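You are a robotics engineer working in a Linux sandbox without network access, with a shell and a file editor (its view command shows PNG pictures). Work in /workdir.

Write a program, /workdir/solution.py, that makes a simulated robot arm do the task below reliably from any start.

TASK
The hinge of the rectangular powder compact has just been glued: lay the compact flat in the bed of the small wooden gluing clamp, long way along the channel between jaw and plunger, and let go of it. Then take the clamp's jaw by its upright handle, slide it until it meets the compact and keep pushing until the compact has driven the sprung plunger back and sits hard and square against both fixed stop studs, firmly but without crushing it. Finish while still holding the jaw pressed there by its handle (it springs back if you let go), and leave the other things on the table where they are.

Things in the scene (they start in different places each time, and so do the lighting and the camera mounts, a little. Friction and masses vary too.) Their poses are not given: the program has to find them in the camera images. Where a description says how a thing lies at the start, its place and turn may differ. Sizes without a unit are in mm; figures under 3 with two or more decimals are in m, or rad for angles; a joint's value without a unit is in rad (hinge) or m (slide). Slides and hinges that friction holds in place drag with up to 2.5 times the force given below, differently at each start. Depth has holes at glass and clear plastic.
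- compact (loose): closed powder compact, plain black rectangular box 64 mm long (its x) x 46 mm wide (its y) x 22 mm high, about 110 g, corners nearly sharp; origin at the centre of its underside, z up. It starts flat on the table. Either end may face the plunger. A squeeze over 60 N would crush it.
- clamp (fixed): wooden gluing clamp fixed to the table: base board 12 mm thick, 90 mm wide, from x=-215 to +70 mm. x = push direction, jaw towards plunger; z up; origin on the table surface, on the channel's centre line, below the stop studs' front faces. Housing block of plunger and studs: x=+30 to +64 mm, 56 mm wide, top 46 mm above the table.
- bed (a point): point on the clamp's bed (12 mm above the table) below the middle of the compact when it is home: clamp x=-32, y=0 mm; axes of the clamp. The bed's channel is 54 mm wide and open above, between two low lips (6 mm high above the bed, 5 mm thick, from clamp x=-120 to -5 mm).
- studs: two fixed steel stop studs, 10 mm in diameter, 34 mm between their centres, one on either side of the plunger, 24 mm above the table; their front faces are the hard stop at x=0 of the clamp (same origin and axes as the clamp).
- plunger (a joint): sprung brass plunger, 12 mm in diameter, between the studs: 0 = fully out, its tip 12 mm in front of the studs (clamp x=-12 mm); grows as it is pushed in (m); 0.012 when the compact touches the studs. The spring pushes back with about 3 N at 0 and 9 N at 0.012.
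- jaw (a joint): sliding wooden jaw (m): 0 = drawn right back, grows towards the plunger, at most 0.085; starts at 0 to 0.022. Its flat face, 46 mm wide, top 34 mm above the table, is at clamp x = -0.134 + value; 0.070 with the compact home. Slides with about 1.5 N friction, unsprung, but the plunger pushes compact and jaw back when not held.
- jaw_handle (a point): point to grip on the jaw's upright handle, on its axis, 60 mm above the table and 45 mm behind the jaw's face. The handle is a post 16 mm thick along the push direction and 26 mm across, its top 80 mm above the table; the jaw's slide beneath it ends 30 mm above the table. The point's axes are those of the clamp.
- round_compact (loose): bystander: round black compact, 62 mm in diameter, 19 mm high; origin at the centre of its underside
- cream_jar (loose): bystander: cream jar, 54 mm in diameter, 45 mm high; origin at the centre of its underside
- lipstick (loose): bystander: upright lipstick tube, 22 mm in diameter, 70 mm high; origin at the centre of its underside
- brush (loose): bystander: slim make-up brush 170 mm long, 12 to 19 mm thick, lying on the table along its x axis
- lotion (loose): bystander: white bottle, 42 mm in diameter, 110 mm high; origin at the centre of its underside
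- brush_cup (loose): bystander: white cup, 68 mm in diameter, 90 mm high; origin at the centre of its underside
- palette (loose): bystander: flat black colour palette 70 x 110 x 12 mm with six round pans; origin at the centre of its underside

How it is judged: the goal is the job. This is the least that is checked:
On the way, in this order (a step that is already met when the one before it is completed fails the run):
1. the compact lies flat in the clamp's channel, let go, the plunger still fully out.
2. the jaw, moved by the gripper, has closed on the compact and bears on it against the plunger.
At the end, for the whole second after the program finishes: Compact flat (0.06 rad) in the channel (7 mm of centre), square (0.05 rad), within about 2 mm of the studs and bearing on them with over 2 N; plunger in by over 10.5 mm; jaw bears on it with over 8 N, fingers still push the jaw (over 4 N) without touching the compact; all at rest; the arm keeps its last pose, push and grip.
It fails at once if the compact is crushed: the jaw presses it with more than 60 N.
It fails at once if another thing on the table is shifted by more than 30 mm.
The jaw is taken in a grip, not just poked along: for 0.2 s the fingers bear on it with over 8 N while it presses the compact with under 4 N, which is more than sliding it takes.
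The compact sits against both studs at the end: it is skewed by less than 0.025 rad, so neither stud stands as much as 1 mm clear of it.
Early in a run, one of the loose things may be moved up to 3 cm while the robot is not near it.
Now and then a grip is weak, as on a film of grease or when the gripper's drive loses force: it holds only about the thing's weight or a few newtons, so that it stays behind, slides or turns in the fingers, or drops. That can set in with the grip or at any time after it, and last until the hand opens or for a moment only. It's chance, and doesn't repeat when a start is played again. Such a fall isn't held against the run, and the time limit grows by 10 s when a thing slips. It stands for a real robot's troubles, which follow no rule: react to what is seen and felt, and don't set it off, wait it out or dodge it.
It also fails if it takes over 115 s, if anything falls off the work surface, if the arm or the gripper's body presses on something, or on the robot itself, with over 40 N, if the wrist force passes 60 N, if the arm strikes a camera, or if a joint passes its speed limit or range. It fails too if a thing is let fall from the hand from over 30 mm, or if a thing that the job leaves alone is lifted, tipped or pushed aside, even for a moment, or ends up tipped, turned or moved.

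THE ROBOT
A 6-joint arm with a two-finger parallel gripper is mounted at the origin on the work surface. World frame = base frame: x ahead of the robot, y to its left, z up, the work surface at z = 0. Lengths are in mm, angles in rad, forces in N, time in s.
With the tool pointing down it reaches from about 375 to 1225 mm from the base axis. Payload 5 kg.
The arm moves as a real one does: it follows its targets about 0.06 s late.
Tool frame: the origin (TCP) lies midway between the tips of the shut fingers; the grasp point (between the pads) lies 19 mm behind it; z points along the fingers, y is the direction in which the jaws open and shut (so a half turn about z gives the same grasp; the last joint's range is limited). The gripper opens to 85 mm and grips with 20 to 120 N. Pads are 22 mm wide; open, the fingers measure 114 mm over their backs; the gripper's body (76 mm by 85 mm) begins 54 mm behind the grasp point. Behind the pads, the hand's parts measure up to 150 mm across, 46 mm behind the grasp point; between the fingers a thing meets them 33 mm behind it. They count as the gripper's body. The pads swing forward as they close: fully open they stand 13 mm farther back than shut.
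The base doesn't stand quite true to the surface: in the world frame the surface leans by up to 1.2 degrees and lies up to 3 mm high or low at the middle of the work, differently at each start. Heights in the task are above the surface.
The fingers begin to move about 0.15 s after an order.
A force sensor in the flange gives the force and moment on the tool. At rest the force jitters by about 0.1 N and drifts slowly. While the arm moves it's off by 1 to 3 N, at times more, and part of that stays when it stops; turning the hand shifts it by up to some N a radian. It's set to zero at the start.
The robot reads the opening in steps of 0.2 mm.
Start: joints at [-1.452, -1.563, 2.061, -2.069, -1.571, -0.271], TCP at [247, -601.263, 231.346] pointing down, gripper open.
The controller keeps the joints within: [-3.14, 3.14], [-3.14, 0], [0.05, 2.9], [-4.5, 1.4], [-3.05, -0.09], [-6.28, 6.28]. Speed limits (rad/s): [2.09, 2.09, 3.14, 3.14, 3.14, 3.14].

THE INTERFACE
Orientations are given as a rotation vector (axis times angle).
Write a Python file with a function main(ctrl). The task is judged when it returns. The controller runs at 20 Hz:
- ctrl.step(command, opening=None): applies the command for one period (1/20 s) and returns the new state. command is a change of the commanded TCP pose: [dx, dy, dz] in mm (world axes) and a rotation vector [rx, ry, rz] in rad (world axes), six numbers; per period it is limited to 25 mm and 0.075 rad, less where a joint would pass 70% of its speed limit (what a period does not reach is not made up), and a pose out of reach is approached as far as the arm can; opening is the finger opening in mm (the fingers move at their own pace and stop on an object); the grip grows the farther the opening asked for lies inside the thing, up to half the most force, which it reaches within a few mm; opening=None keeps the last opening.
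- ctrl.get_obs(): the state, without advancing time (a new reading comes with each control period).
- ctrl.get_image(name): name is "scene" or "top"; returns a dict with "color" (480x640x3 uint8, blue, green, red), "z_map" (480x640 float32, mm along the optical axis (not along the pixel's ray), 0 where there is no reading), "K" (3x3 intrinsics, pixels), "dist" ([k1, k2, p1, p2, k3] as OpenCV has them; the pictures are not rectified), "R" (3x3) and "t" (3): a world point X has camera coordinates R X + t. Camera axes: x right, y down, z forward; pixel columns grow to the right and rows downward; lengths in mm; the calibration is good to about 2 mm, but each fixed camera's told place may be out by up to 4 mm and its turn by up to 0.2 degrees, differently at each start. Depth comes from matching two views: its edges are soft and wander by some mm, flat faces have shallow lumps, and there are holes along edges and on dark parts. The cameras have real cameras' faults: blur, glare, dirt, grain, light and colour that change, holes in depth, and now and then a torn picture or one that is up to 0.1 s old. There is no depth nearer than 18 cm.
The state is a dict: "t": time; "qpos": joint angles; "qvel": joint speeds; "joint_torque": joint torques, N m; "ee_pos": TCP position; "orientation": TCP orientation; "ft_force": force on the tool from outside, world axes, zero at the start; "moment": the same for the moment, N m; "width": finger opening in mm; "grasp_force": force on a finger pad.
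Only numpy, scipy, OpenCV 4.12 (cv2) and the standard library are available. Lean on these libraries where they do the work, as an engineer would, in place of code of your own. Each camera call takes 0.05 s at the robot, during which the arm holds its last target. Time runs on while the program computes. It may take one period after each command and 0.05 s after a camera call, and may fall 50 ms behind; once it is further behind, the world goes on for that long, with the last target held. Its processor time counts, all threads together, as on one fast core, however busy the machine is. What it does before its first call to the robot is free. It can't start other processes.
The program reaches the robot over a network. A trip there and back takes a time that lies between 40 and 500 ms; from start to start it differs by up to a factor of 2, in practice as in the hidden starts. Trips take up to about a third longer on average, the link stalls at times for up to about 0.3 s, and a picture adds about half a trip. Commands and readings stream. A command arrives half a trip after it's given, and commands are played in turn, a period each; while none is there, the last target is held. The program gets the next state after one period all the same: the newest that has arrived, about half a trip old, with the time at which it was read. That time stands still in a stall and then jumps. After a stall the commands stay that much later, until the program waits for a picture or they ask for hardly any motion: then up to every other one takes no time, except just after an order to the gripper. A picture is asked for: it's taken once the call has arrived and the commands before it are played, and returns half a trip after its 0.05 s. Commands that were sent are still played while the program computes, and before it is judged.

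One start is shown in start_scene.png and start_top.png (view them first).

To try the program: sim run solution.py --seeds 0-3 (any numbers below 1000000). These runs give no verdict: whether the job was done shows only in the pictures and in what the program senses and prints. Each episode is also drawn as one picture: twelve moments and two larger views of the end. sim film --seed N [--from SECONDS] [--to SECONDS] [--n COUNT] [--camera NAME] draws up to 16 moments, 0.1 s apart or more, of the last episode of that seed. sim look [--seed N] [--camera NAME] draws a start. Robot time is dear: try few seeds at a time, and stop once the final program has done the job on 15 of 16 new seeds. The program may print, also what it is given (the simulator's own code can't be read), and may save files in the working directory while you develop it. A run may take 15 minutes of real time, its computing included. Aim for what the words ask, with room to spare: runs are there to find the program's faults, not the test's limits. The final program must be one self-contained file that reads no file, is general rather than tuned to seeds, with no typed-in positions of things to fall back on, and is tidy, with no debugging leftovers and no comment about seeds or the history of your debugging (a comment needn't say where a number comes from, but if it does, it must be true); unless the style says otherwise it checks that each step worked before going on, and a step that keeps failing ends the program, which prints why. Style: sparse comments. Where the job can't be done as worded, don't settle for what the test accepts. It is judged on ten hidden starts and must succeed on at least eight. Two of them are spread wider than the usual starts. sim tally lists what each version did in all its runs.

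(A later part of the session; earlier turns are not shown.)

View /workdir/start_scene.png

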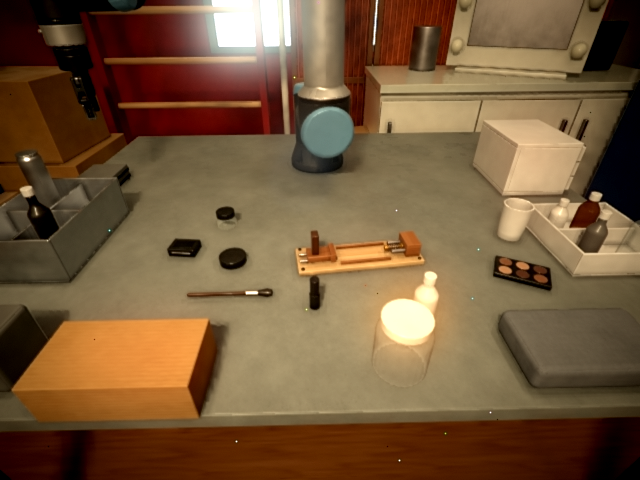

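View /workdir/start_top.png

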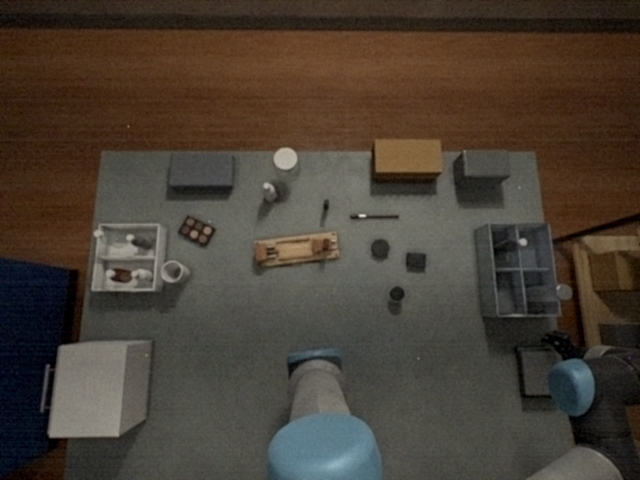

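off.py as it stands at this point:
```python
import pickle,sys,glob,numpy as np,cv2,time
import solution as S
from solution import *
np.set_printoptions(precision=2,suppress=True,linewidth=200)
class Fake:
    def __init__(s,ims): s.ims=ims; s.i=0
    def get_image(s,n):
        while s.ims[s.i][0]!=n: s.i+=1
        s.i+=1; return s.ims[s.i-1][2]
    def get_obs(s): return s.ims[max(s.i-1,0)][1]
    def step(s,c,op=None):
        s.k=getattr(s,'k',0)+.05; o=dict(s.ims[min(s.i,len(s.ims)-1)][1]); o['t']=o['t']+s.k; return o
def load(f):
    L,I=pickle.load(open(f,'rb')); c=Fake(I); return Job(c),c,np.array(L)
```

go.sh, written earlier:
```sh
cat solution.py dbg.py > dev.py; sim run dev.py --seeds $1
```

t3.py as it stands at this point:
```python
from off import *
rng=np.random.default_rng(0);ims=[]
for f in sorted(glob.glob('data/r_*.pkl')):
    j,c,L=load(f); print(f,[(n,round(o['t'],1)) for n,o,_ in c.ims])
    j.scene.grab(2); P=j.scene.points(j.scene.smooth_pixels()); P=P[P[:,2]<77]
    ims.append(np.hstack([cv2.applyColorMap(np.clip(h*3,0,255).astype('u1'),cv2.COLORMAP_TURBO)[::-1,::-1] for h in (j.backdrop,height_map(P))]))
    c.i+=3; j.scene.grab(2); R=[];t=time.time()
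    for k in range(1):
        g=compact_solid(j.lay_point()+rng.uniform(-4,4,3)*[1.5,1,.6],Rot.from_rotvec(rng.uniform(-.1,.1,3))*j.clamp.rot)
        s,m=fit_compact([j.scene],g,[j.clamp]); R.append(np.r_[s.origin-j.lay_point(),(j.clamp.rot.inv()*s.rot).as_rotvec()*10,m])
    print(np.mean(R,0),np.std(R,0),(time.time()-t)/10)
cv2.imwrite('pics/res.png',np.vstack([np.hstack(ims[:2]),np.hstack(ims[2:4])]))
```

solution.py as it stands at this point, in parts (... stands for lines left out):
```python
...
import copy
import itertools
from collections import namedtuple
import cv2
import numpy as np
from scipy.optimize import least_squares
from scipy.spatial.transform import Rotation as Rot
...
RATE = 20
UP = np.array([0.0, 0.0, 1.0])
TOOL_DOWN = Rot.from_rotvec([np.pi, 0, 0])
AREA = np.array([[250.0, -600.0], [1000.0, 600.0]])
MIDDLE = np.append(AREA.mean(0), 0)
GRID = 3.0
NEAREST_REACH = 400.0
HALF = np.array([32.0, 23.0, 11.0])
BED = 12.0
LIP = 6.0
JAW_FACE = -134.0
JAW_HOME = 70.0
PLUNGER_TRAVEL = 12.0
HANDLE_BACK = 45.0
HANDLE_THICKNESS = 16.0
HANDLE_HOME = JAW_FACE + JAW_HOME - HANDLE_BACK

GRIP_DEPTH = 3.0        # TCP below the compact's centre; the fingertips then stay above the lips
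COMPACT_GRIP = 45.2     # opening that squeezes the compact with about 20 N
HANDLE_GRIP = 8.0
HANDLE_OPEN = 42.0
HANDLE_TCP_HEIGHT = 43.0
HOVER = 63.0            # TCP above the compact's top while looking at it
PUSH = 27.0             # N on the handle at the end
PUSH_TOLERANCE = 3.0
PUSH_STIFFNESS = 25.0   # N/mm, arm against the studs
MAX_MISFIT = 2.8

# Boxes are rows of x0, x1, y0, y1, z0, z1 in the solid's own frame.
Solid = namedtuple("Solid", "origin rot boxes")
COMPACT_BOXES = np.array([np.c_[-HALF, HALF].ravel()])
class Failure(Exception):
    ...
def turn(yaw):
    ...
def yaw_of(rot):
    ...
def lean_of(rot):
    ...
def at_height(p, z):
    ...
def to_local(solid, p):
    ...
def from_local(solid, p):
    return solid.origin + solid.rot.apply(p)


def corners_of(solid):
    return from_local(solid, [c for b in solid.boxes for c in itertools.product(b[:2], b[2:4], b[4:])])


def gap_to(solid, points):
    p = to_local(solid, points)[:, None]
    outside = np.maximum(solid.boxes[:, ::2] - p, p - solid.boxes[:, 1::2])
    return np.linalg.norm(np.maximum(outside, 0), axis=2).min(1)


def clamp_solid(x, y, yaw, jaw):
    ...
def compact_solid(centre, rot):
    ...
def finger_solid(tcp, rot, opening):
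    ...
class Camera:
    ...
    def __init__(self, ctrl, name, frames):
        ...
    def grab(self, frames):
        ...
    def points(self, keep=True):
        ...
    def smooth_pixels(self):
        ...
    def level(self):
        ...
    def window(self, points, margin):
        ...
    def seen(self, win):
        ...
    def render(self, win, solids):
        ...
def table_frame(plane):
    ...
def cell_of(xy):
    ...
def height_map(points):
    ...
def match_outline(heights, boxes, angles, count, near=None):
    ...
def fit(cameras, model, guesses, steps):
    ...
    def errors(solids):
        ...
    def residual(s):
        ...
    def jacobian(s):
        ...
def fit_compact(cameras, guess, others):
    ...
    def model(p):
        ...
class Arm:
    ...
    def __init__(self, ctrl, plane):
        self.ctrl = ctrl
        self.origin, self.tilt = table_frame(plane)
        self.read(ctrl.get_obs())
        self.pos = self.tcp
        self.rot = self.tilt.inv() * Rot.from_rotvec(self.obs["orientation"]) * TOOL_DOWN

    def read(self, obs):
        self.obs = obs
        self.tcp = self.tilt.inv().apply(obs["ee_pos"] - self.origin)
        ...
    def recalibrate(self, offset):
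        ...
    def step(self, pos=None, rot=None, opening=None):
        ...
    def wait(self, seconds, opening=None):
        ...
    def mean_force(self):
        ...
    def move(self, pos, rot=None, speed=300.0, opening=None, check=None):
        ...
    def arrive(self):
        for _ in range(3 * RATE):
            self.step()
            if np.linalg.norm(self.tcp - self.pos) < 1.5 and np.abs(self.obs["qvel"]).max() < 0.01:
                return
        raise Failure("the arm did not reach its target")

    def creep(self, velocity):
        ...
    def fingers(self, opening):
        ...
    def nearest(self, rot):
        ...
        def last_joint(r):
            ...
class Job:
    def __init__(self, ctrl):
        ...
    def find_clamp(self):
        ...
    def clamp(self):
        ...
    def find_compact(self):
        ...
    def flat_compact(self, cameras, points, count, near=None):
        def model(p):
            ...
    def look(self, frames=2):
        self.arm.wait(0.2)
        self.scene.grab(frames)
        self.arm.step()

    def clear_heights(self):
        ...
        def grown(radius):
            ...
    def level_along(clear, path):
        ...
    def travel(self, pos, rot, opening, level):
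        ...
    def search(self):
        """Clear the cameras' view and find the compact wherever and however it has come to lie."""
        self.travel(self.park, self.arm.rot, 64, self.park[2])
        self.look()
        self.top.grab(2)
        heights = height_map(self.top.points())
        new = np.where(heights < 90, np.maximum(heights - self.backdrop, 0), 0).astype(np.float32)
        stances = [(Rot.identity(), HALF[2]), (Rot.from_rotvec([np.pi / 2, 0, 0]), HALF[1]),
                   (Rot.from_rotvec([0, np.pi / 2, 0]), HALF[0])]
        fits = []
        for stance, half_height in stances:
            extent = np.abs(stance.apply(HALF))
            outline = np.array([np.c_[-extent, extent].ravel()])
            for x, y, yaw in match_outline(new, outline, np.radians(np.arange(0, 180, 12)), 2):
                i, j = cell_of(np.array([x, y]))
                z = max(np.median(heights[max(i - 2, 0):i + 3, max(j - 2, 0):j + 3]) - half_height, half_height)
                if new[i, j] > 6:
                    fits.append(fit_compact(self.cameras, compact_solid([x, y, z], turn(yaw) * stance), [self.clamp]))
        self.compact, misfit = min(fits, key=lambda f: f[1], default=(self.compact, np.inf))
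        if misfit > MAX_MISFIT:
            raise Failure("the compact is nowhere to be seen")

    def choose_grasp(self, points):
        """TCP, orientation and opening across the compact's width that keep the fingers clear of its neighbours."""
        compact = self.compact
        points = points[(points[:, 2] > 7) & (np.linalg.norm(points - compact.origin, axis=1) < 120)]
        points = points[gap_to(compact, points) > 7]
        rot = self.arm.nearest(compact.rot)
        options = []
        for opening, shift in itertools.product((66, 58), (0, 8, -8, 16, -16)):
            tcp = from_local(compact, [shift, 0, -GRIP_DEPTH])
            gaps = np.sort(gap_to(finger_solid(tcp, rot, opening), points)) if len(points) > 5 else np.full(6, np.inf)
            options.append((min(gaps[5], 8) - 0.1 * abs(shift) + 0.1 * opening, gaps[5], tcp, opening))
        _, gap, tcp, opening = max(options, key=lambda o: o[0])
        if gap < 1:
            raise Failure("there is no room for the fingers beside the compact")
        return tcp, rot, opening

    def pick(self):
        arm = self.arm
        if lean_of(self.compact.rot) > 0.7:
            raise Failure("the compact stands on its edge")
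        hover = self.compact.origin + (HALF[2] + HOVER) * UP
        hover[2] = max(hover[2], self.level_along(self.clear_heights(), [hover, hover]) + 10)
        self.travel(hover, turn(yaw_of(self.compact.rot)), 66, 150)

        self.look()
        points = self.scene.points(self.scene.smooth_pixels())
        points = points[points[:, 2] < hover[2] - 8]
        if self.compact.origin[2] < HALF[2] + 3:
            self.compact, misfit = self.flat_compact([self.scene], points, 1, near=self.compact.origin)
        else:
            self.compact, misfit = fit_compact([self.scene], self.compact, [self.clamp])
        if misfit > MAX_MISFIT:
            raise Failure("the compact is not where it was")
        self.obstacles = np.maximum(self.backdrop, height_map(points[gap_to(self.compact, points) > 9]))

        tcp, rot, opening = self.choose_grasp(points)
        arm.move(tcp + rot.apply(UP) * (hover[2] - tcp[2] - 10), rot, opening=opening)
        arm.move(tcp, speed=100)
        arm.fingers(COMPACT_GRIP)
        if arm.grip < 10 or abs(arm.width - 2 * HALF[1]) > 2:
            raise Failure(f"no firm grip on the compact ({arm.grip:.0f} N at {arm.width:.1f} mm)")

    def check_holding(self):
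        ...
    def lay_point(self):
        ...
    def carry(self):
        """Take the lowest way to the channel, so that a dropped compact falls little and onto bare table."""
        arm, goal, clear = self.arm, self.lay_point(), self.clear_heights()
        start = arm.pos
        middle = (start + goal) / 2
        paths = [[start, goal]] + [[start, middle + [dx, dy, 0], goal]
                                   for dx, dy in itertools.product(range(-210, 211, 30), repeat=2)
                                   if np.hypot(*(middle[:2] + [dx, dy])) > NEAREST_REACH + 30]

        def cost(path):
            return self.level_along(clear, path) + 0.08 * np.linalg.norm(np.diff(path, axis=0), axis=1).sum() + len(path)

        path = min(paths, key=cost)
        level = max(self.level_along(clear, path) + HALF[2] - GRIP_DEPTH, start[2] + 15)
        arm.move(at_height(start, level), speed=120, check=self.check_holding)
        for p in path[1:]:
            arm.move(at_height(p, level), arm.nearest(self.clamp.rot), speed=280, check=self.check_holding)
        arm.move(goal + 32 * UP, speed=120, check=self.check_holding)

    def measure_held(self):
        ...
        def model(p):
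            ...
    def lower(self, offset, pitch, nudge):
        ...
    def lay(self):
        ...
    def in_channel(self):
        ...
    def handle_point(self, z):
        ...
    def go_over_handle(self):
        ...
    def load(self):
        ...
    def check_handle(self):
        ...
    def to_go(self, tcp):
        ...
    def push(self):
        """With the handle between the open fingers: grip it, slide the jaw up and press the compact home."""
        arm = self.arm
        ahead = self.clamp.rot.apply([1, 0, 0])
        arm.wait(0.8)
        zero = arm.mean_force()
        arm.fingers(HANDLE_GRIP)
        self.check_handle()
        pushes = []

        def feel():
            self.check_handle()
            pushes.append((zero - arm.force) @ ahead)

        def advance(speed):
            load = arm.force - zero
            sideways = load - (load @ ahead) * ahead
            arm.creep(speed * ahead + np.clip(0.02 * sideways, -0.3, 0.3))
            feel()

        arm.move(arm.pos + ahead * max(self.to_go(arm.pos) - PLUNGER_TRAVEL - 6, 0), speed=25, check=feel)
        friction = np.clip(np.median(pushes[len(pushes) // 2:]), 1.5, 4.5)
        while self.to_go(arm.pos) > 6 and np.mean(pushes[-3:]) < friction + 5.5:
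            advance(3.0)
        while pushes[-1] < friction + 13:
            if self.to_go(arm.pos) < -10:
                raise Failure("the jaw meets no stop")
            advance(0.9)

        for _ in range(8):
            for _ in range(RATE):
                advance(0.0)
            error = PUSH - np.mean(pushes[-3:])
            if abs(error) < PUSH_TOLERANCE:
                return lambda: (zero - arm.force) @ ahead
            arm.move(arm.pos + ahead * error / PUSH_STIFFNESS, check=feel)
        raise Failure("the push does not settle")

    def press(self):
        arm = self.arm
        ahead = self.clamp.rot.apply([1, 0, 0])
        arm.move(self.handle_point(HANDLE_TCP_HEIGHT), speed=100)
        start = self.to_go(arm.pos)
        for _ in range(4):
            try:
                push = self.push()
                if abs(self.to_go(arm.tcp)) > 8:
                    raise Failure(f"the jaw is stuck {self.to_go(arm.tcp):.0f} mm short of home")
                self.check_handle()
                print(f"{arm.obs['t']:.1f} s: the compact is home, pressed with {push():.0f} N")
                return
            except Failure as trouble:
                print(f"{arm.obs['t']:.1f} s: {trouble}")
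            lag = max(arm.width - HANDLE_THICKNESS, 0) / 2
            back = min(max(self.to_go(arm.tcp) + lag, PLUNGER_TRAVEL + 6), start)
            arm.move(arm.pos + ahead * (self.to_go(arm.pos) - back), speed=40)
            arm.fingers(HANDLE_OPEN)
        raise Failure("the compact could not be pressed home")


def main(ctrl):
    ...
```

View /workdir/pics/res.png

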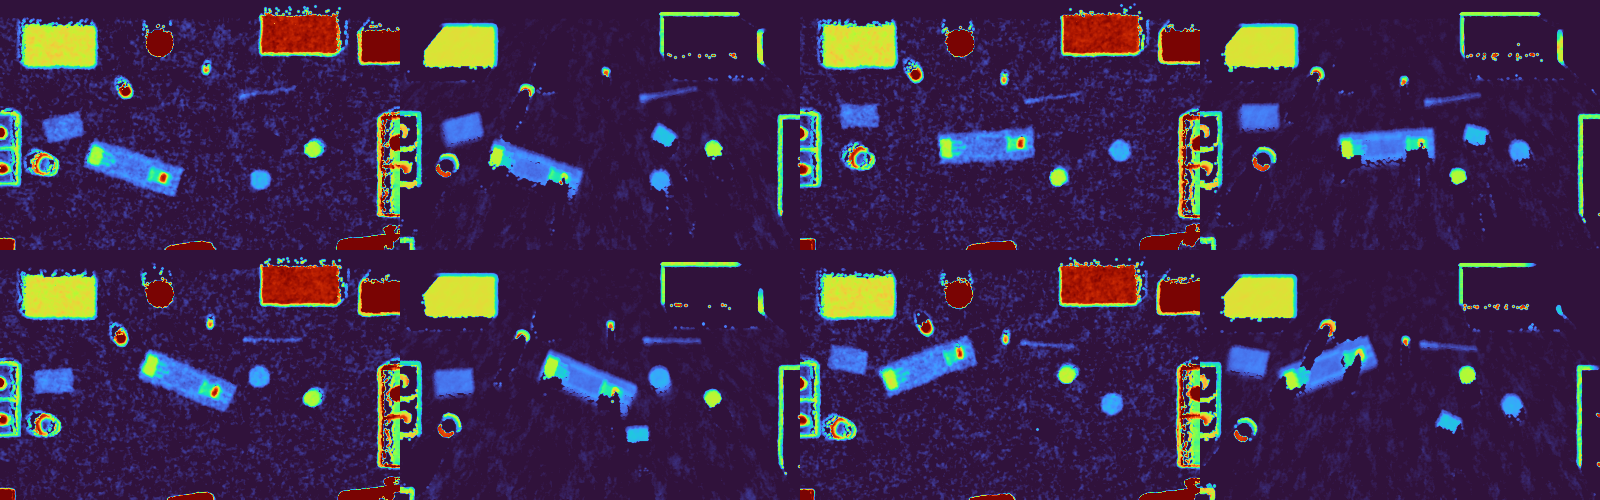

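```bash
cd /workdir; sh go.sh 4-11 | grep -v "fit \['top'\]\|drawn\|find_compact"
```

```text
seed 4: ran (56.41 s, 1.32 s of it while the program computed)
  peaks (forces smoothed over 0.04 s; joint_speed as a share of its limit): {'wrist_N': 25.95, 'joint_speed': 0.33}
  printed:
       fit ['scene'] [564.26 247.9    1.23  13.4 ] 0.97
       fit ['scene', 'top'] [ 475.05 -214.41   -0.01] 1.63
       fit ['scene', 'top'] [467.81 -96.73   2.66] 3.95
       fit ['scene', 'top'] [617.95 438.8    1.58] 7.16
       fit ['scene'] [ 476.05 -215.58   -0.  ] 1.16
     11.4 pick tcp_c [-465.2   -72.37    8.11] F [ 0.52 -4.46  3.01] w 45.5 g 17.1  
     15.1 carry tcp_c [-59.06 -60.02  49.48] F [ 4.45 -7.38 -1.56] w 45.5 g 17.1  
       fit ['scene'] [-1.15  1.7   3.74  0.01 -5.45] 1.56
     26.9 lower tcp_c [-64.72  -0.3   20.1 ] F [ 3.49 -3.34 11.05] w 45.5 g 18.3 True 
       fit ['scene'] [ 0.69  0.37  0.11 -0.03  0.01 -0.  ] 1.04
     32.6 in_channel tcp_c [-163.98   -0.02  110.03] F [-0.49 -3.48  0.1 ] w 41.9 g 0.0 True (array([-65.41,  -0.53,  23.11]), np.float64(0.028))
     54.6 push tcp_c [-106.33    0.47   43.31] F [-24.64  -1.56   6.7 ] w 15.3 g 60.0  
    54.6 s: the compact is home, pressed with 24 N
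    key 65289
seed 5: ran (54.25 s, 1.31 s of it while the program computed)
  peaks (forces smoothed over 0.04 s; joint_speed as a share of its limit): {'wrist_N': 24.29, 'joint_speed': 0.41}
  printed:
       fit ['scene'] [685.77 120.26   1.4    0.37] 0.97
       fit ['scene', 'top'] [ 550.65 -391.06    2.43] 1.22
       fit ['scene', 'top'] [ 447.41 -189.98    1.61] 3.35
       fit ['scene', 'top'] [629.12 431.69   3.  ] 7.43
       fit ['scene'] [ 550.74 -390.85    2.45] 1.02
     10.5 pick tcp_c [-527.37   42.12    8.14] F [-1.17  0.93  2.49] w 45.5 g 18.3  
     14.5 carry tcp_c [-86.39  55.47  43.57] F [ 0.18 -2.89 -1.58] w 45.5 g 18.2  
       fit ['scene'] [-1.01 -0.29  4.09  0.02 -1.88] 1.72
     25.3 lower tcp_c [-71.6   -0.11  20.4 ] F [-0.29 -0.33  4.77] w 45.5 g 18.8 True 
       fit ['scene'] [-0.37  0.95 -0.34 -0.01 -0.    0.  ] 0.95
     30.8 in_channel tcp_c [-173.     -0.01  110.01] F [-2.84  1.79  0.07] w 41.9 g 0.0 True (array([-71.76,   0.53,  22.66]), np.float64(0.01))
     52.4 push tcp_c [-108.15    0.2    43.37] F [-27.84   3.15   0.81] w 15.3 g 59.2  
    52.4 s: the compact is home, pressed with 25 N
    key 43327
seed 6: ran (54.23 s, 1.23 s of it while the program computed)
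  peaks (forces smoothed over 0.04 s; joint_speed as a share of its limit): {'wrist_N': 26.02, 'joint_speed': 0.32}
  printed:
       fit ['scene'] [437.65 219.96   1.47  21.01] 0.94
       fit ['scene', 'top'] [ 488.74 -264.4    -0.04] 1.18
       fit ['scene', 'top'] [ 523.55 -155.82    0.54] 3.36
       fit ['scene', 'top'] [649.13 431.4    1.62] 7.43
       fit ['scene'] [ 487.58 -264.46   -0.01] 1.03
     10.9 pick tcp_c [-476.26 -101.3     8.23] F [-1.01  6.58  5.32] w 45.7 g 24.4  
     14.6 carry tcp_c [-58.12 -50.21  54.51] F [-8.08  3.31 -1.  ] w 45.7 g 24.4  
       fit ['scene'] [-1.55  1.11  2.63  0.02 -2.61] 1.39
     26.5 lower tcp_c [-60.89  -0.13  20.84] F [-8.86  7.88  7.05] w 45.7 g 25.0 True 
       fit ['scene'] [ 0.06 -0.43 -0.03 -0.02 -0.03 -0.04] 0.88
     32.3 in_channel tcp_c [-156.92   -0.    110.01] F [-0.94  5.56  0.18] w 41.9 g 0.0 True (array([-62.87,  -0.1 ,  22.97]), np.float64(0.039))
     52.4 push tcp_c [-107.85    0.09   43.3 ] F [-26.58   6.93   1.67] w 15.3 g 59.9  
    52.4 s: the compact is home, pressed with 25 N
    key 71121
seed 7: ran (51.63 s, 1.32 s of it while the program computed)
  peaks (forces smoothed over 0.04 s; joint_speed as a share of its limit): {'wrist_N': 24.66, 'joint_speed': 0.56}
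  printed:
       fit ['scene'] [651.74 196.9    1.35   6.11] 0.85
       fit ['scene', 'top'] [ 510.87 -205.83    0.47] 1.49
       fit ['scene', 'top'] [368.2  -95.03   2.84] 3.71
       fit ['scene', 'top'] [673.02 416.22   4.57] 7.44
       fit ['scene'] [ 509.79 -205.66    0.48] 1.05
      9.6 pick tcp_c [-422.05   50.89    8.13] F [-3.7   0.87  3.13] w 45.5 g 17.4  
     13.0 carry tcp_c [-72.84  30.5   39.21] F [-1.82 -1.72 -0.58] w 45.5 g 17.4  
       fit ['scene'] [-1.09 -0.13  4.08 -0.03 -3.81] 2.14
     22.7 lower tcp_c [-68.4   -0.08  20.39] F [-2.03  1.48  5.59] w 45.5 g 18.0 True 
       fit ['scene'] [-0.94  0.64 -0.01  0.02  0.   -0.03] 0.79
     27.8 in_channel tcp_c [-170.97   -0.02  110.03] F [ 1.23  2.47 -0.07] w 41.9 g 0.0 True (array([-69.05,   1.06,  22.99]), np.float64(0.022))
     50.0 push tcp_c [-107.4    -0.16   43.28] F [-23.52   3.12   1.81] w 15.3 g 60.0  
    50.0 s: the compact is home, pressed with 24 N
    key 44425
seed 8: ran (52.78 s, 1.22 s of it while the program computed)
  peaks (forces smoothed over 0.04 s; joint_speed as a share of its limit): {'wrist_N': 26.17, 'joint_speed': 0.41}
  printed:
       fit ['scene'] [537.85 253.65   1.8   19.64] 0.90
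       fit ['scene', 'top'] [ 515.05 -384.65    2.11] 1.27
       fit ['scene', 'top'] [ 614.45 -240.13    1.9 ] 3.51
       fit ['scene', 'top'] [646.07 415.68   0.11] 8.04
       fit ['scene'] [ 530.24 -381.89    2.09] 0.94
      9.4 pick tcp_c [-616.43  152.36    8.16] F [ 0.23 -0.74  2.97] w 45.5 g 18.9  
     13.7 carry tcp_c [-84.19  30.66  54.52] F [ 1.53  0.02 -1.51] w 45.5 g 18.9  
       fit ['scene'] [-0.56 -2.33  4.93 -0.06  2.48] 1.35
     22.8 lower tcp_c [-62.93  -0.18  20.59] F [1.41 4.35 8.82] w 45.5 g 19.8 True 
       fit ['scene'] [-0.14  0.34  0.23 -0.01 -0.02 -0.01] 0.97
     28.0 in_channel tcp_c [-158.94   -0.01  109.99] F [-0.76 -8.7   0.09] w 41.9 g 0.0 True (array([-63.1 ,   0.05,  23.23]), np.float64(0.021))
     51.1 push tcp_c [-106.97   -0.08   43.24] F [-26.81  -6.82  -1.03] w 15.3 g 59.1  
    51.1 s: the compact is home, pressed with 26 N
    key 27139
seed 9: ran (50.23 s, 1.14 s of it while the program computed)
  peaks (forces smoothed over 0.04 s; joint_speed as a share of its limit): {'wrist_N': 24.93, 'joint_speed': 0.49}
  printed:
       fit ['scene'] [650.44 211.37   1.79  15.28] 1.01
       fit ['scene', 'top'] [ 497.42 -253.28    0.24] 1.25
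       fit ['scene', 'top'] [ 624.03 -216.12    1.91] 3.31
       fit ['scene', 'top'] [641.22 411.98   0.23] 7.99
       fit ['scene'] [ 515.63 -244.92    0.27] 1.06
      9.2 pick tcp_c [-416.09  233.47    8.11] F [4.73 1.23 2.43] w 45.5 g 17.8  
     12.9 carry tcp_c [-56.73  15.1   52.43] F [-0.73  0.2  -0.44] w 45.5 g 17.8  
       fit ['scene'] [ 4.04 -2.01  4.53  0.01  4.67] 1.10
     23.1 lower tcp_c [-69.08  -0.15  19.57] F [-0.18  2.04  4.35] w 45.5 g 18.3 True 
       fit ['scene'] [-0.36  0.55 -0.08 -0.   -0.02  0.01] 0.72
     28.0 in_channel tcp_c [-162.03   -0.    109.99] F [ 4.68  1.34 -0.23] w 41.9 g 0.0 True (array([-64.41,   0.24,  22.92]), np.float64(0.015))
     48.5 push tcp_c [-109.58    0.13   43.17] F [-20.75   2.94  -1.67] w 15.3 g 59.4  
    48.5 s: the compact is home, pressed with 25 N
    key 56941
seed 10: ran (53.3 s, 1.37 s of it while the program computed)
  peaks (forces smoothed over 0.04 s; joint_speed as a share of its limit): {'wrist_N': 25.82, 'joint_speed': 0.33}
  printed:
       fit ['scene'] [566.78 196.38   1.29   9.35] 0.86
       fit ['scene', 'top'] [ 614.72 -214.07    0.32] 1.54
       fit ['scene', 'top'] [ 569.5  -301.5     1.57] 3.39
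       fit ['scene', 'top'] [628.64 433.08   3.23] 7.94
       fit ['scene'] [ 613.73 -214.96    0.33] 0.94
     11.3 pick tcp_c [-379.12 -159.84    8.13] F [-2.49 -2.06  2.43] w 45.5 g 18.4  
     14.6 carry tcp_c [-54.32 -30.65  44.38] F [-1.22 -5.82 -2.1 ] w 45.5 g 18.4  
       fit ['scene'] [-0.91 -1.83  4.68  0.   -3.31] 1.87
     25.8 lower tcp_c [-66.71  -0.12  19.43] F [-2.44 -0.81 10.15] w 45.5 g 19.5 True 
       fit ['scene'] [-0.86  1.11 -0.42  0.02 -0.01  0.01] 0.82
     31.5 in_channel tcp_c [-167.32   -0.    110.02] F [-1.82 -1.31  0.04] w 41.9 g 0.0 True (array([-66.83,   1.13,  22.58]), np.float64(0.023))
     51.5 push tcp_c [-109.42    0.1    43.17] F [-27.9   -0.23   1.96] w 15.3 g 59.6  
    51.5 s: the compact is home, pressed with 26 N
    key 58928
seed 11: ran (54.93 s, 1.41 s of it while the program computed)
  peaks (forces smoothed over 0.04 s; joint_speed as a share of its limit): {'wrist_N': 25.31, 'joint_speed': 0.54}
  printed:
       fit ['scene'] [557.76  80.05   1.2    3.51] 1.02
       fit ['scene', 'top'] [ 518.46 -261.9     0.8 ] 1.18
       fit ['scene', 'top'] [ 650.52 -179.96    1.55] 3.72
       fit ['scene', 'top'] [629.93 404.77   3.  ] 8.41
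       fit ['scene'] [ 518.28 -261.81    0.78] 1.14
     10.6 pick tcp_c [-333.13  -90.93    8.14] F [1.26 2.8  3.1 ] w 45.5 g 17.0  
     13.4 carry tcp_c [-77.88 -44.86  43.77] F [ 0.14  1.64 -1.67] w 45.5 g 17.0  
       fit ['scene'] [-0.65  1.09  4.51 -0.01 -5.55] 2.00
     23.9 lower tcp_c [-70.58  -0.21  20.15] F [-0.03  4.79  8.54] w 45.5 g 18.0 True 
       fit ['scene'] [-1.07  0.31  0.1   0.01 -0.04  0.  ] 0.92
     29.5 in_channel tcp_c [-172.99   -0.02  110.01] F [ 0.99 -1.24  0.19] w 41.9 g 0.0 True (array([-71.34,   1.11,  23.1 ]), np.float64(0.044))
     53.1 push tcp_c [-106.19   -0.13   43.33] F [-24.3   -0.69   0.95] w 15.3 g 59.5  
    53.1 s: the compact is home, pressed with 25 N
    key 32994
8 run
```

```bash
cd /workdir; python3 - <<'E'
s=open('solution.py').read()
def rep(a,b):
    global s
    assert s.count(a)==1,a
    s=s.replace(a,b)
rep('''        self.read(ctrl.get_obs())
        self.pos = self.tcp
''','''        self.read(ctrl.get_obs())
        self.fresh = True
        self.synchronise()

    def synchronise(self):
        self.pos = self.tcp
''')
rep('''        for _ in range(3 * RATE):
            self.step()
            if np.linalg.norm(self.tcp - self.pos) < 1.5 and np.abs(self.obs["qvel"]).max() < 0.01:
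                return
        raise Failure("the arm did not reach its target")
''','''        """Wait until the arm rests at its target, making up for motion that the controller cut short."""
        pos, rot = self.pos, self.rot
        for _ in range(3):
            for _ in range(2 * RATE):
                self.step()
                if np.linalg.norm(self.tcp - pos) < 2 and np.abs(self.obs["qvel"]).max() < 0.02:
                    return
            self.synchronise()
            self.move(pos, rot)
        raise Failure("the arm does not reach its target")
''')
rep('''        self.arm.wait(0.2)
        self.scene.grab''','''        self.arm.arrive()
        self.scene.grab''')
open('solution.py','w').write(s)
E
cat > inj.py <<'E'

JOB = [None]; PH = ['']
def _phase(name):
    f = getattr(Job, name)
    def g(self, *a, **k):
        JOB[0] = self; PH[0] = name
        try: return f(self, *a, **k)
        finally: PH[0] = ''
    setattr(Job, name, g)
for n in ('carry', 'lower', 'push'): _phase(n)
def loc(): return to_local(JOB[0].clamp, JOB[0].arm.pos)
FAULTS = {
 '45367': [('carry', lambda: loc()[2] > 12, 50), ('push', lambda: loc()[0] > -114, 30)],
 '82153': [('carry', lambda: np.hypot(loc()[0] + 68, loc()[1]) < 75, 50)],
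 '20750': [('lower', lambda: loc()[2] < 48, 50), ('push', lambda: loc()[0] > -150, 40)],
 '36047': [('carry', lambda: loc()[0] > -260, 50)],
 '43327': [('carry', lambda: np.hypot(loc()[0] + 71, loc()[1]) < 30, 50)],
}
_step = Spy.step
ST = dict(op=None, n=0)
def step(s, c, op=None):
    fl = FAULTS.get('%d' % abs(IMS[0][2]['t'][0] * 1000), [])
    if op is not None: ST['op'] = op
    if fl and PH[0] == fl[0][0] and fl[0][1]():
        op = fl.pop(0)[2]; ST['n'] = 10 if PH[0] != 'push' else 0; print('INJECT', PH[0], loc())
    elif ST['n']:
        ST['n'] -= 1
        if ST['n'] == 0: op = ST['op']
    return _step(s, c, op)
Spy.step = step
E
cat solution.py dbg.py inj.py > devi.py; sim run devi.py --seeds 0,1,2,3,5 | grep -v "fit \['top'\]\|find_compact"
```

```text
seed 0: ran (85.65 s, 2.33 s of it while the program computed)
  peaks (forces smoothed over 0.04 s; joint_speed as a share of its limit): {'wrist_N': 24.84, 'joint_speed': 0.41}
  printed:
       fit ['scene'] [629.55 103.69   1.18  17.15] 0.95
       fit ['scene', 'top'] [ 446.1  -112.27    1.59] 1.33
       fit ['scene', 'top'] [ 618.7  -176.52    2.9 ] 3.63
       fit ['scene', 'top'] [609.67 446.2    1.57] 7.65
       fit ['scene'] [ 446.48 -113.12    1.64] 0.88
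     11.6 pick tcp_c [-271.84   89.98    8.15] F [ 0.16 -1.63  5.17] w 45.5 g 18.9  
    INJECT carry [-271.79   90.2    15.76]
    13.0 s: the compact slipped out of the fingers
       fit ['scene', 'top'] [-0.61 -0.01 -0.2   0.01 -0.01 -0.02] 1.20
       fit ['scene', 'top'] [-11.56   0.09 -14.19  -0.05   0.9   -0.02] 3.57
       fit ['scene', 'top'] [  6.07   5.72 -33.17   0.75  -0.07  -0.31] 3.65
       fit ['scene', 'top'] [ -3.97  -3.1  -31.38  -0.93  -0.05   0.09] 3.14
     19.7 search tcp_c [-796.56   90.93  233.89] F [-0.76 -5.74 -0.19] w 64.1 g 0.0  
     19.7 in_channel tcp_c [-796.56   90.93  233.89] F [-0.76 -5.74 -0.19] w 64.1 g 0.0 False (array([-266.39,   86.55,   10.8 ]), np.float64(0.016))
       fit ['scene'] [ 452.94 -109.64    1.66] 0.91
     30.3 pick tcp_c [-266.14   85.41    8.08] F [ 0.42 -1.67  3.58] w 45.5 g 16.9  
     32.9 carry tcp_c [-57.53  58.52  50.38] F [-1.67 -5.74 -2.28] w 45.5 g 16.8  
       fit ['scene'] [-0.94 -0.35  3.95  0.05 -4.82] 1.66
     44.3 lower tcp_c [-63.2   -0.19  20.23] F [-1.84 -3.29  8.62] w 45.5 g 17.9 True 
       fit ['scene'] [-0.05 -0.15 -0.39  0.    0.02 -0.  ] 0.76
     50.1 in_channel tcp_c [-160.38    0.    110.  ] F [-3.38  5.61 -0.03] w 41.9 g 0.0 True (array([-64.35,  -0.01,  22.61]), np.float64(0.024))
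    INJECT push [-113.96    0.15   43.21]
    61.5 s: no firm grip on the handle (0 N at 17.8 mm)
     83.9 push tcp_c [-108.41    0.11   43.62] F [-28.36   6.34   1.68] w 15.3 g 59.0  
    83.9 s: the compact is home, pressed with 25 N
    key 45367
seed 1: ran (69.54 s, 2.63 s of it while the program computed)
  peaks (forces smoothed over 0.04 s; joint_speed as a share of its limit): {'wrist_N': 26.86, 'joint_speed': 0.42}
  printed:
       fit ['scene'] [628.64 279.28   1.93   6.24] 1.05
       fit ['scene', 'top'] [ 459.39 -135.49    1.12] 1.08
       fit ['scene', 'top'] [ 538.06 -335.6     3.84] 3.47
       fit ['scene', 'top'] [665.63 425.01   3.04] 7.48
       fit ['scene'] [ 482.4  -146.43    1.12] 0.89
     10.3 pick tcp_c [-351.37  284.78    8.1 ] F [0.91 4.81 2.71] w 45.5 g 19.0  
    INJECT carry [-75.57  69.52  41.57]
    13.7 s: the compact slipped out of the fingers
       fit ['scene', 'top'] [-0.51 -2.26 -1.78  0.01 -0.02 -0.1 ] 1.06
       fit ['scene', 'top'] [  2.09  -0.98 -19.88  -0.2    0.38  -0.26] 3.13
       fit ['scene', 'top'] [21.13 12.44 40.36  0.23  0.24 -0.14] 3.48
       fit ['scene', 'top'] [  5.43  -0.78 -29.91  -0.5   -0.82   0.05] 3.48
       fit ['scene', 'top'] [ -1.1   -4.34 -39.93   0.18   0.19   0.24] 2.80
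     20.7 search tcp_c [-693.35  667.93  229.67] F [-0.14  0.1  -0.12] w 64.1 g 0.0  
     20.7 in_channel tcp_c [-693.35  667.93  229.67] F [-0.14  0.1  -0.12] w 64.1 g 0.0 False (array([-52.13,  77.69,  10.54]), np.float64(0.02))
       fit ['scene'] [573.41 204.99   2.22] 1.11
     31.2 pick tcp_c [-46.6   76.93   9.77] F [ 3.35 -4.8  25.09] w 45.9 g 28.8  
     32.6 carry tcp_c [-59.7   33.85  45.78] F [-0.22 -0.85 -1.3 ] w 45.7 g 28.3  
       fit ['scene'] [-6.51  0.6   2.09 -0.02  6.22] 1.48
     42.8 lower tcp_c [-63.44  -0.17  22.32] F [0.28 1.53 4.46] w 45.7 g 28.7 True 
       fit ['scene'] [-0.49 -0.36 -0.22 -0.01 -0.01 -0.05] 0.75
     48.3 in_channel tcp_c [-171.81   -0.01  110.01] F [ 7.3  -4.19  0.02] w 41.9 g 0.0 True (array([-70.08,   0.59,  22.78]), np.float64(0.015))
     67.9 push tcp_c [-111.86   -0.02   43.13] F [-18.25  -2.26  -1.56] w 15.3 g 59.5  
    67.9 s: the compact is home, pressed with 25 N
    key 82153
seed 2: ran (55.46 s, 2.22 s of it while the program computed)
  peaks (forces smoothed over 0.04 s; joint_speed as a share of its limit): {'wrist_N': 25.81, 'joint_speed': 0.46}
  printed:
       fit ['scene'] [514.66 266.47   1.24  12.91] 1.08
       fit ['scene', 'top'] [ 577.41 -202.14    0.94] 1.34
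       fit ['scene', 'top'] [ 459.92 -178.94    2.5 ] 3.51
       fit ['scene', 'top'] [613.78 424.96   0.32] 8.30
       fit ['scene'] [ 592.37 -192.74    0.94] 1.12
     10.2 pick tcp_c [-409.99 -218.82    8.16] F [-1.45  1.9   3.52] w 45.5 g 20.8  
     13.5 carry tcp_c [-66.87 -15.6   47.05] F [-1.33  0.86 -1.41] w 45.5 g 20.7  
       fit ['scene'] [ 1.34 -1.7   4.56 -0.   -2.12] 1.80
    INJECT lower [-67.75  -0.    45.69]
    17.4 s: the compact slipped out of the fingers
       fit ['scene', 'top'] [ 0.1  -0.21  1.78  0.01  0.01  0.04] 1.39
       fit ['scene', 'top'] [ 1.77 -0.36 -7.62  0.17  0.46  0.01] 4.05
       fit ['scene', 'top'] [-10.56  22.5   23.12  -0.06  -0.1    0.29] 2.42
       fit ['scene', 'top'] [  7.4    0.03 -16.02  -1.03  -0.46   0.54] 3.57
       fit ['scene', 'top'] [ -2.44  -8.09 -29.64   0.11  -0.04  -0.11] 2.15
     24.3 search tcp_c [-904.    -23.04  242.92] F [-1.47  0.87  0.1 ] w 64.1 g 0.0  
     24.3 in_channel tcp_c [-904.    -23.04  242.92] F [-1.47  0.87  0.1 ] w 64.1 g 0.0 True (array([-63.62,  -0.76,  22.21]), np.float64(0.014))
    INJECT push [-149.58    0.     43.  ]
    34.7 s: no firm grip on the handle (0 N at 17.8 mm)
     53.9 push tcp_c [-109.46    0.15   43.19] F [-23.3   -1.17   1.54] w 15.3 g 59.5  
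    53.9 s: the compact is home, pressed with 25 N
    key 20750
seed 3: ran (75.63 s, 2.39 s of it while the program computed)
  peaks (forces smoothed over 0.04 s; joint_speed as a share of its limit): {'wrist_N': 25.35, 'joint_speed': 0.41}
  printed:
       fit ['scene'] [556.02 113.59   1.64   1.67] 0.97
       fit ['scene', 'top'] [ 573.48 -219.13    1.31] 1.17
       fit ['scene', 'top'] [ 547.9  -360.44    0.87] 3.50
       fit ['scene', 'top'] [656.9  430.4    1.54] 7.37
       fit ['scene'] [ 596.34 -226.29    1.3 ] 1.17
     10.9 pick tcp_c [-340.51  -16.31    8.09] F [-0.94 -0.23  1.83] w 45.5 g 18.1  
    INJECT carry [-257.58  -52.88   46.4 ]
    13.2 s: the compact slipped out of the fingers
       fit ['scene', 'top'] [-0.39  0.78 -0.12 -0.01  0.02 -0.01] 1.13
       fit ['scene', 'top'] [  5.06  -1.35 -20.66   0.01   0.03   0.01] 3.63
       fit ['scene', 'top'] [-40.88  13.06  69.01   0.9    1.51  -0.28] 4.74
       fit ['scene', 'top'] [ -0.29  -5.19 -30.35  -0.89   0.17   0.13] 3.44
       fit ['scene', 'top'] [  6.24  -3.21 -29.88   0.8   -0.53  -0.33] 3.96
     20.2 search tcp_c [-689.7   353.38  244.03] F [-0.31 -0.33 -0.4 ] w 64.1 g 0.0  
     20.2 in_channel tcp_c [-689.7   353.38  244.03] F [-0.31 -0.33 -0.4 ] w 64.1 g 0.0 False (array([-212.14,  -82.05,   11.07]), np.float64(0.021))
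       fit ['scene'] [652.64 -93.67   1.46] 0.82
     30.2 pick tcp_c [-227.83  -78.75    8.08] F [-0.67 -0.58  1.7 ] w 45.5 g 18.2  
     32.5 carry tcp_c [-78.69 -25.75  46.31] F [-2.3  -0.58 -2.14] w 45.5 g 18.2  
       fit ['scene'] [15.67  0.74  2.81  0.01 -0.84] 1.70
     44.4 lower tcp_c [-87.3   -0.21  20.18] F [0.37 2.36 8.75] w 45.5 g 19.3 True 
       fit ['scene'] [ 1.1  -0.16 -0.37  0.01 -0.02 -0.03] 0.79
     50.2 in_channel tcp_c [-173.     -0.01  110.  ] F [0.53 2.08 0.06] w 41.9 g 0.0 True (array([-71.8 ,  -1.09,  22.63]), np.float64(0.023))
     73.9 push tcp_c [-107.27   -0.33   43.35] F [-25.32   4.05  -1.95] w 15.3 g 59.2  
    73.9 s: the compact is home, pressed with 26 N
    key 36047
seed 5: ran (54.68 s, 2.19 s of it while the program computed)
  peaks (forces smoothed over 0.04 s; joint_speed as a share of its limit): {'wrist_N': 24.74, 'joint_speed': 0.35}
  printed:
       fit ['scene'] [685.77 120.26   1.4    0.37] 0.97
       fit ['scene', 'top'] [ 550.65 -391.06    2.43] 1.22
       fit ['scene', 'top'] [ 447.41 -189.98    1.61] 3.35
       fit ['scene', 'top'] [629.12 431.69   3.  ] 7.43
       fit ['scene'] [ 551.19 -390.45    2.47] 0.99
     11.0 pick tcp_c [-526.93   41.73    8.17] F [-1.19  1.44  2.83] w 45.5 g 18.5  
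    INJECT carry [-79.43  27.59  43.62]
     14.9 carry tcp_c [-86.3   55.39  43.59] F [ 0.31 -2.91 -1.82] w 45.5 g 18.5  
    17.9 s: the compact slipped out of the fingers
       fit ['scene', 'top'] [-2.7   0.28 -0.17  0.01 -0.01 -0.08] 1.08
       fit ['scene', 'top'] [-0.63 -1.17 -6.67 -0.16  0.01 -0.15] 4.67
       fit ['scene', 'top'] [-10.98   3.88  22.7    0.09  -0.1   -0.04] 3.54
       fit ['scene', 'top'] [ -3.13 -21.91 -11.58  -1.31   0.1    0.07] 2.24
       fit ['scene', 'top'] [  1.85  -4.8  -26.2   -0.5   -0.01   0.15] 3.24
     25.1 search tcp_c [-783.71  305.62  241.39] F [ 0.02 -2.09  0.33] w 64.1 g 0.0  
     25.1 in_channel tcp_c [-783.71  305.62  241.39] F [ 0.02 -2.09  0.33] w 64.1 g 0.0 True (array([-72.8 ,   3.04,  22.92]), np.float64(0.016))
     52.8 push tcp_c [-108.13    0.2    43.38] F [-28.2    3.01   0.61] w 15.3 g 59.2  
    52.8 s: the compact is home, pressed with 25 N
    key 43327
seed 0 drawn, picture: /workdir/pics/film_27_0.png
seed 1 drawn, picture: /workdir/pics/film_27_1.png
seed 2 drawn, picture: /workdir/pics/film_27_2.png
seed 3 drawn, picture: /workdir/pics/film_27_3.png
seed 5 drawn, picture: /workdir/pics/film_27_5.png
5 run
```

```bash
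cd /workdir; python3 - <<'E'
s=open('solution.py').read()
def rep(a,b):
    global s
    assert s.count(a)==1,a
    s=s.replace(a,b)
i=s.index("        compact = self.compact\n        points = points[(points");j=s.index("    def pick(self)")
s=s[:i]+'''        compact, clamp = self.compact, self.clamp
        points = points[(points[:, 2] > 7) & (np.linalg.norm(points - compact.origin, axis=1) < 120)]
        points = np.vstack([points[(gap_to(compact, points) > 7) & (gap_to(clamp, points) > 7)], tops_of(clamp)])
        points = points[np.argsort(np.linalg.norm(points - compact.origin, axis=1))[:2000]]
        rot = self.arm.nearest(compact.rot)
        options = []
        for opening, shift, rise in itertools.product((66, 58), (0, 8, -8, 16, -16), (0, 4)):
            tcp = from_local(compact, [shift, 0, rise - GRIP_DEPTH])
            gaps = np.minimum(*(gap_to(finger_solid(tcp, rot, w), points) for w in (opening, 2 * HALF[1])))
            gap = np.sort(gaps)[4]
            options.append((4 * np.sqrt(min(gap, 8)) - 0.1 * abs(shift) - 0.4 * rise + 0.1 * opening, gap, tcp, opening))
        _, gap, tcp, opening = max(options, key=lambda o: o[0])
        if gap < 0.5:
            raise Failure("there is no room for the fingers beside the compact")
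        return tcp, rot, opening

'''+s[j:]
rep('''def gap_to(solid, points):''','''def tops_of(solid):
    return from_local(solid, [(x, y, b[5]) for b in solid.boxes
                              for x in np.arange(b[0], b[1] + 1, GRID) for y in np.arange(b[2], b[3] + 1, GRID)])


def gap_to(solid, points):''')
rep("goal + 32 * UP","goal + 28 * UP")
rep('''                push = self.push()
                if abs(self.to_go(arm.tcp)) > 8:
                    raise Failure(f"the jaw is stuck {self.to_go(arm.tcp):.0f} mm short of home")
                self.check_handle()
                print(f"{arm.obs['t']:.1f} s: the compact is home, pressed with {push():.0f} N")
''','''                force, short = self.push(), self.to_go(arm.tcp)
                if abs(short) > 8:
                    raise Failure(f"the jaw stopped {short:.0f} mm short of home")
                print(f"{arm.obs['t']:.1f} s: the compact is home ({-short:+.1f} mm from where the cameras put it), "
                      f"pressed with {force:.0f} N")
''')
rep('''                return lambda: (zero - arm.force) @ ahead''','''                return PUSH - error''')
rep('''press the compact home."""''','''press the compact home.

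        Returns the force of the push.
        """''')
rep("for stance, half_height in stances:\n            extent = np.abs(stance.apply(HALF))","for stance in (Rot.identity(), *Rot.from_rotvec([[np.pi / 2, 0, 0], [0, np.pi / 2, 0]])):\n            extent = np.abs(stance.apply(HALF))")
i=s.index("        stances = [");j=s.index("        fits = []\n",i);s=s[:i]+s[j:]
rep("- half_height, half_height)","- extent[2], extent[2])")
rep("PUSH = 27.0 ","PUSH = 28.0 ")
open('solution.py','w').write(s)
E
cat > t4.py <<'E'
from off import *
for f in sorted(glob.glob('data/r_*.pkl')):
    j,c,L=load(f); cl=j.clamp; P=j.top.points(); P=P[(P[:,2]>25)&(P[:,2]<200)&(np.linalg.norm(P-j.lay_point(),axis=1)<250)]; P=P[gap_to(cl,P)>14]
    g=np.sort(gap_to(finger_solid(j.lay_point()-3*UP,cl.rot,58),P))[3]
    j.scene.grab(2); Q=j.scene.points(j.scene.smooth_pixels()); Q=Q[Q[:,2]<77]
    j.compact,m=j.flat_compact([j.scene],Q,1,near=j.compact.origin); t=time.time(); tcp,r,op=j.choose_grasp(Q); t=time.time()-t
    a=j.arm.tilt.apply(cl.rot.apply([1,0,0])); k=np.where(L[:,8]<40)[0][-1]+5; x=L[k:,1:4]@a; F=-L[k:,4:7]@a; x-=x[-1]
    base=np.median(F[(x>-18)&(x<-14)]); on=x[np.argmax((F>base+1.8)&(x>-15))]; pre=np.median(F[(x>-2)&(x<-1)])-base; st=x[np.argmax(F>base+pre+2)]
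    print(f,'laygap %.0f'%g,'grasp',to_local(j.compact,tcp),op,'%.2fs'%t,'travel %.2f spring %.1f studs %.1f'%(st-on,pre,F[-1]-base-pre-.7))
E
OMP_NUM_THREADS=1 python3 t4.py
```

```text
data/r_20750.pkl laygap 156 grasp [ 0.  0. -3.] 66 0.03s travel 12.09 spring 8.1 studs 11.9
data/r_27139.pkl laygap 144 grasp [ 0.  0. -3.] 66 0.02s travel 12.09 spring 8.4 studs 13.3
data/r_32994.pkl laygap 179 grasp [ 0.  0. -3.] 66 0.02s travel 12.14 spring 8.4 studs 12.6
data/r_36047.pkl laygap 139 grasp [ 0.  0. -3.] 66 0.03s travel 12.12 spring 8.1 studs 14.3
data/r_43327.pkl laygap 43 grasp [ 0.  0. -3.] 66 0.03s travel 12.10 spring 8.2 studs 12.1
data/r_44425.pkl laygap 99 grasp [ 0.  0. -3.] 66 0.03s travel 12.11 spring 8.3 studs 11.5
data/r_45367.pkl laygap 123 grasp [ 0.  0. -3.] 66 0.03s travel 12.14 spring 9.0 studs 11.7
data/r_56941.pkl laygap 49 grasp [ 0.  0. -3.] 66 0.03s travel 12.10 spring 8.2 studs 12.8
data/r_58928.pkl laygap 140 grasp [ 0.  0. -3.] 66 0.03s travel 12.09 spring 8.4 studs 12.9
data/r_65289.pkl laygap 155 grasp [ 0.  0. -3.] 66 0.03s travel 11.91 spring 8.3 studs 12.8
data/r_71121.pkl laygap 151 grasp [ 0.  0. -3.] 66 0.04s travel 12.11 spring 8.2 studs 12.4
data/r_82153.pkl laygap 42 grasp [ 0.  0. -3.] 66 0.03s travel 12.08 spring 8.1 studs 12.7
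```

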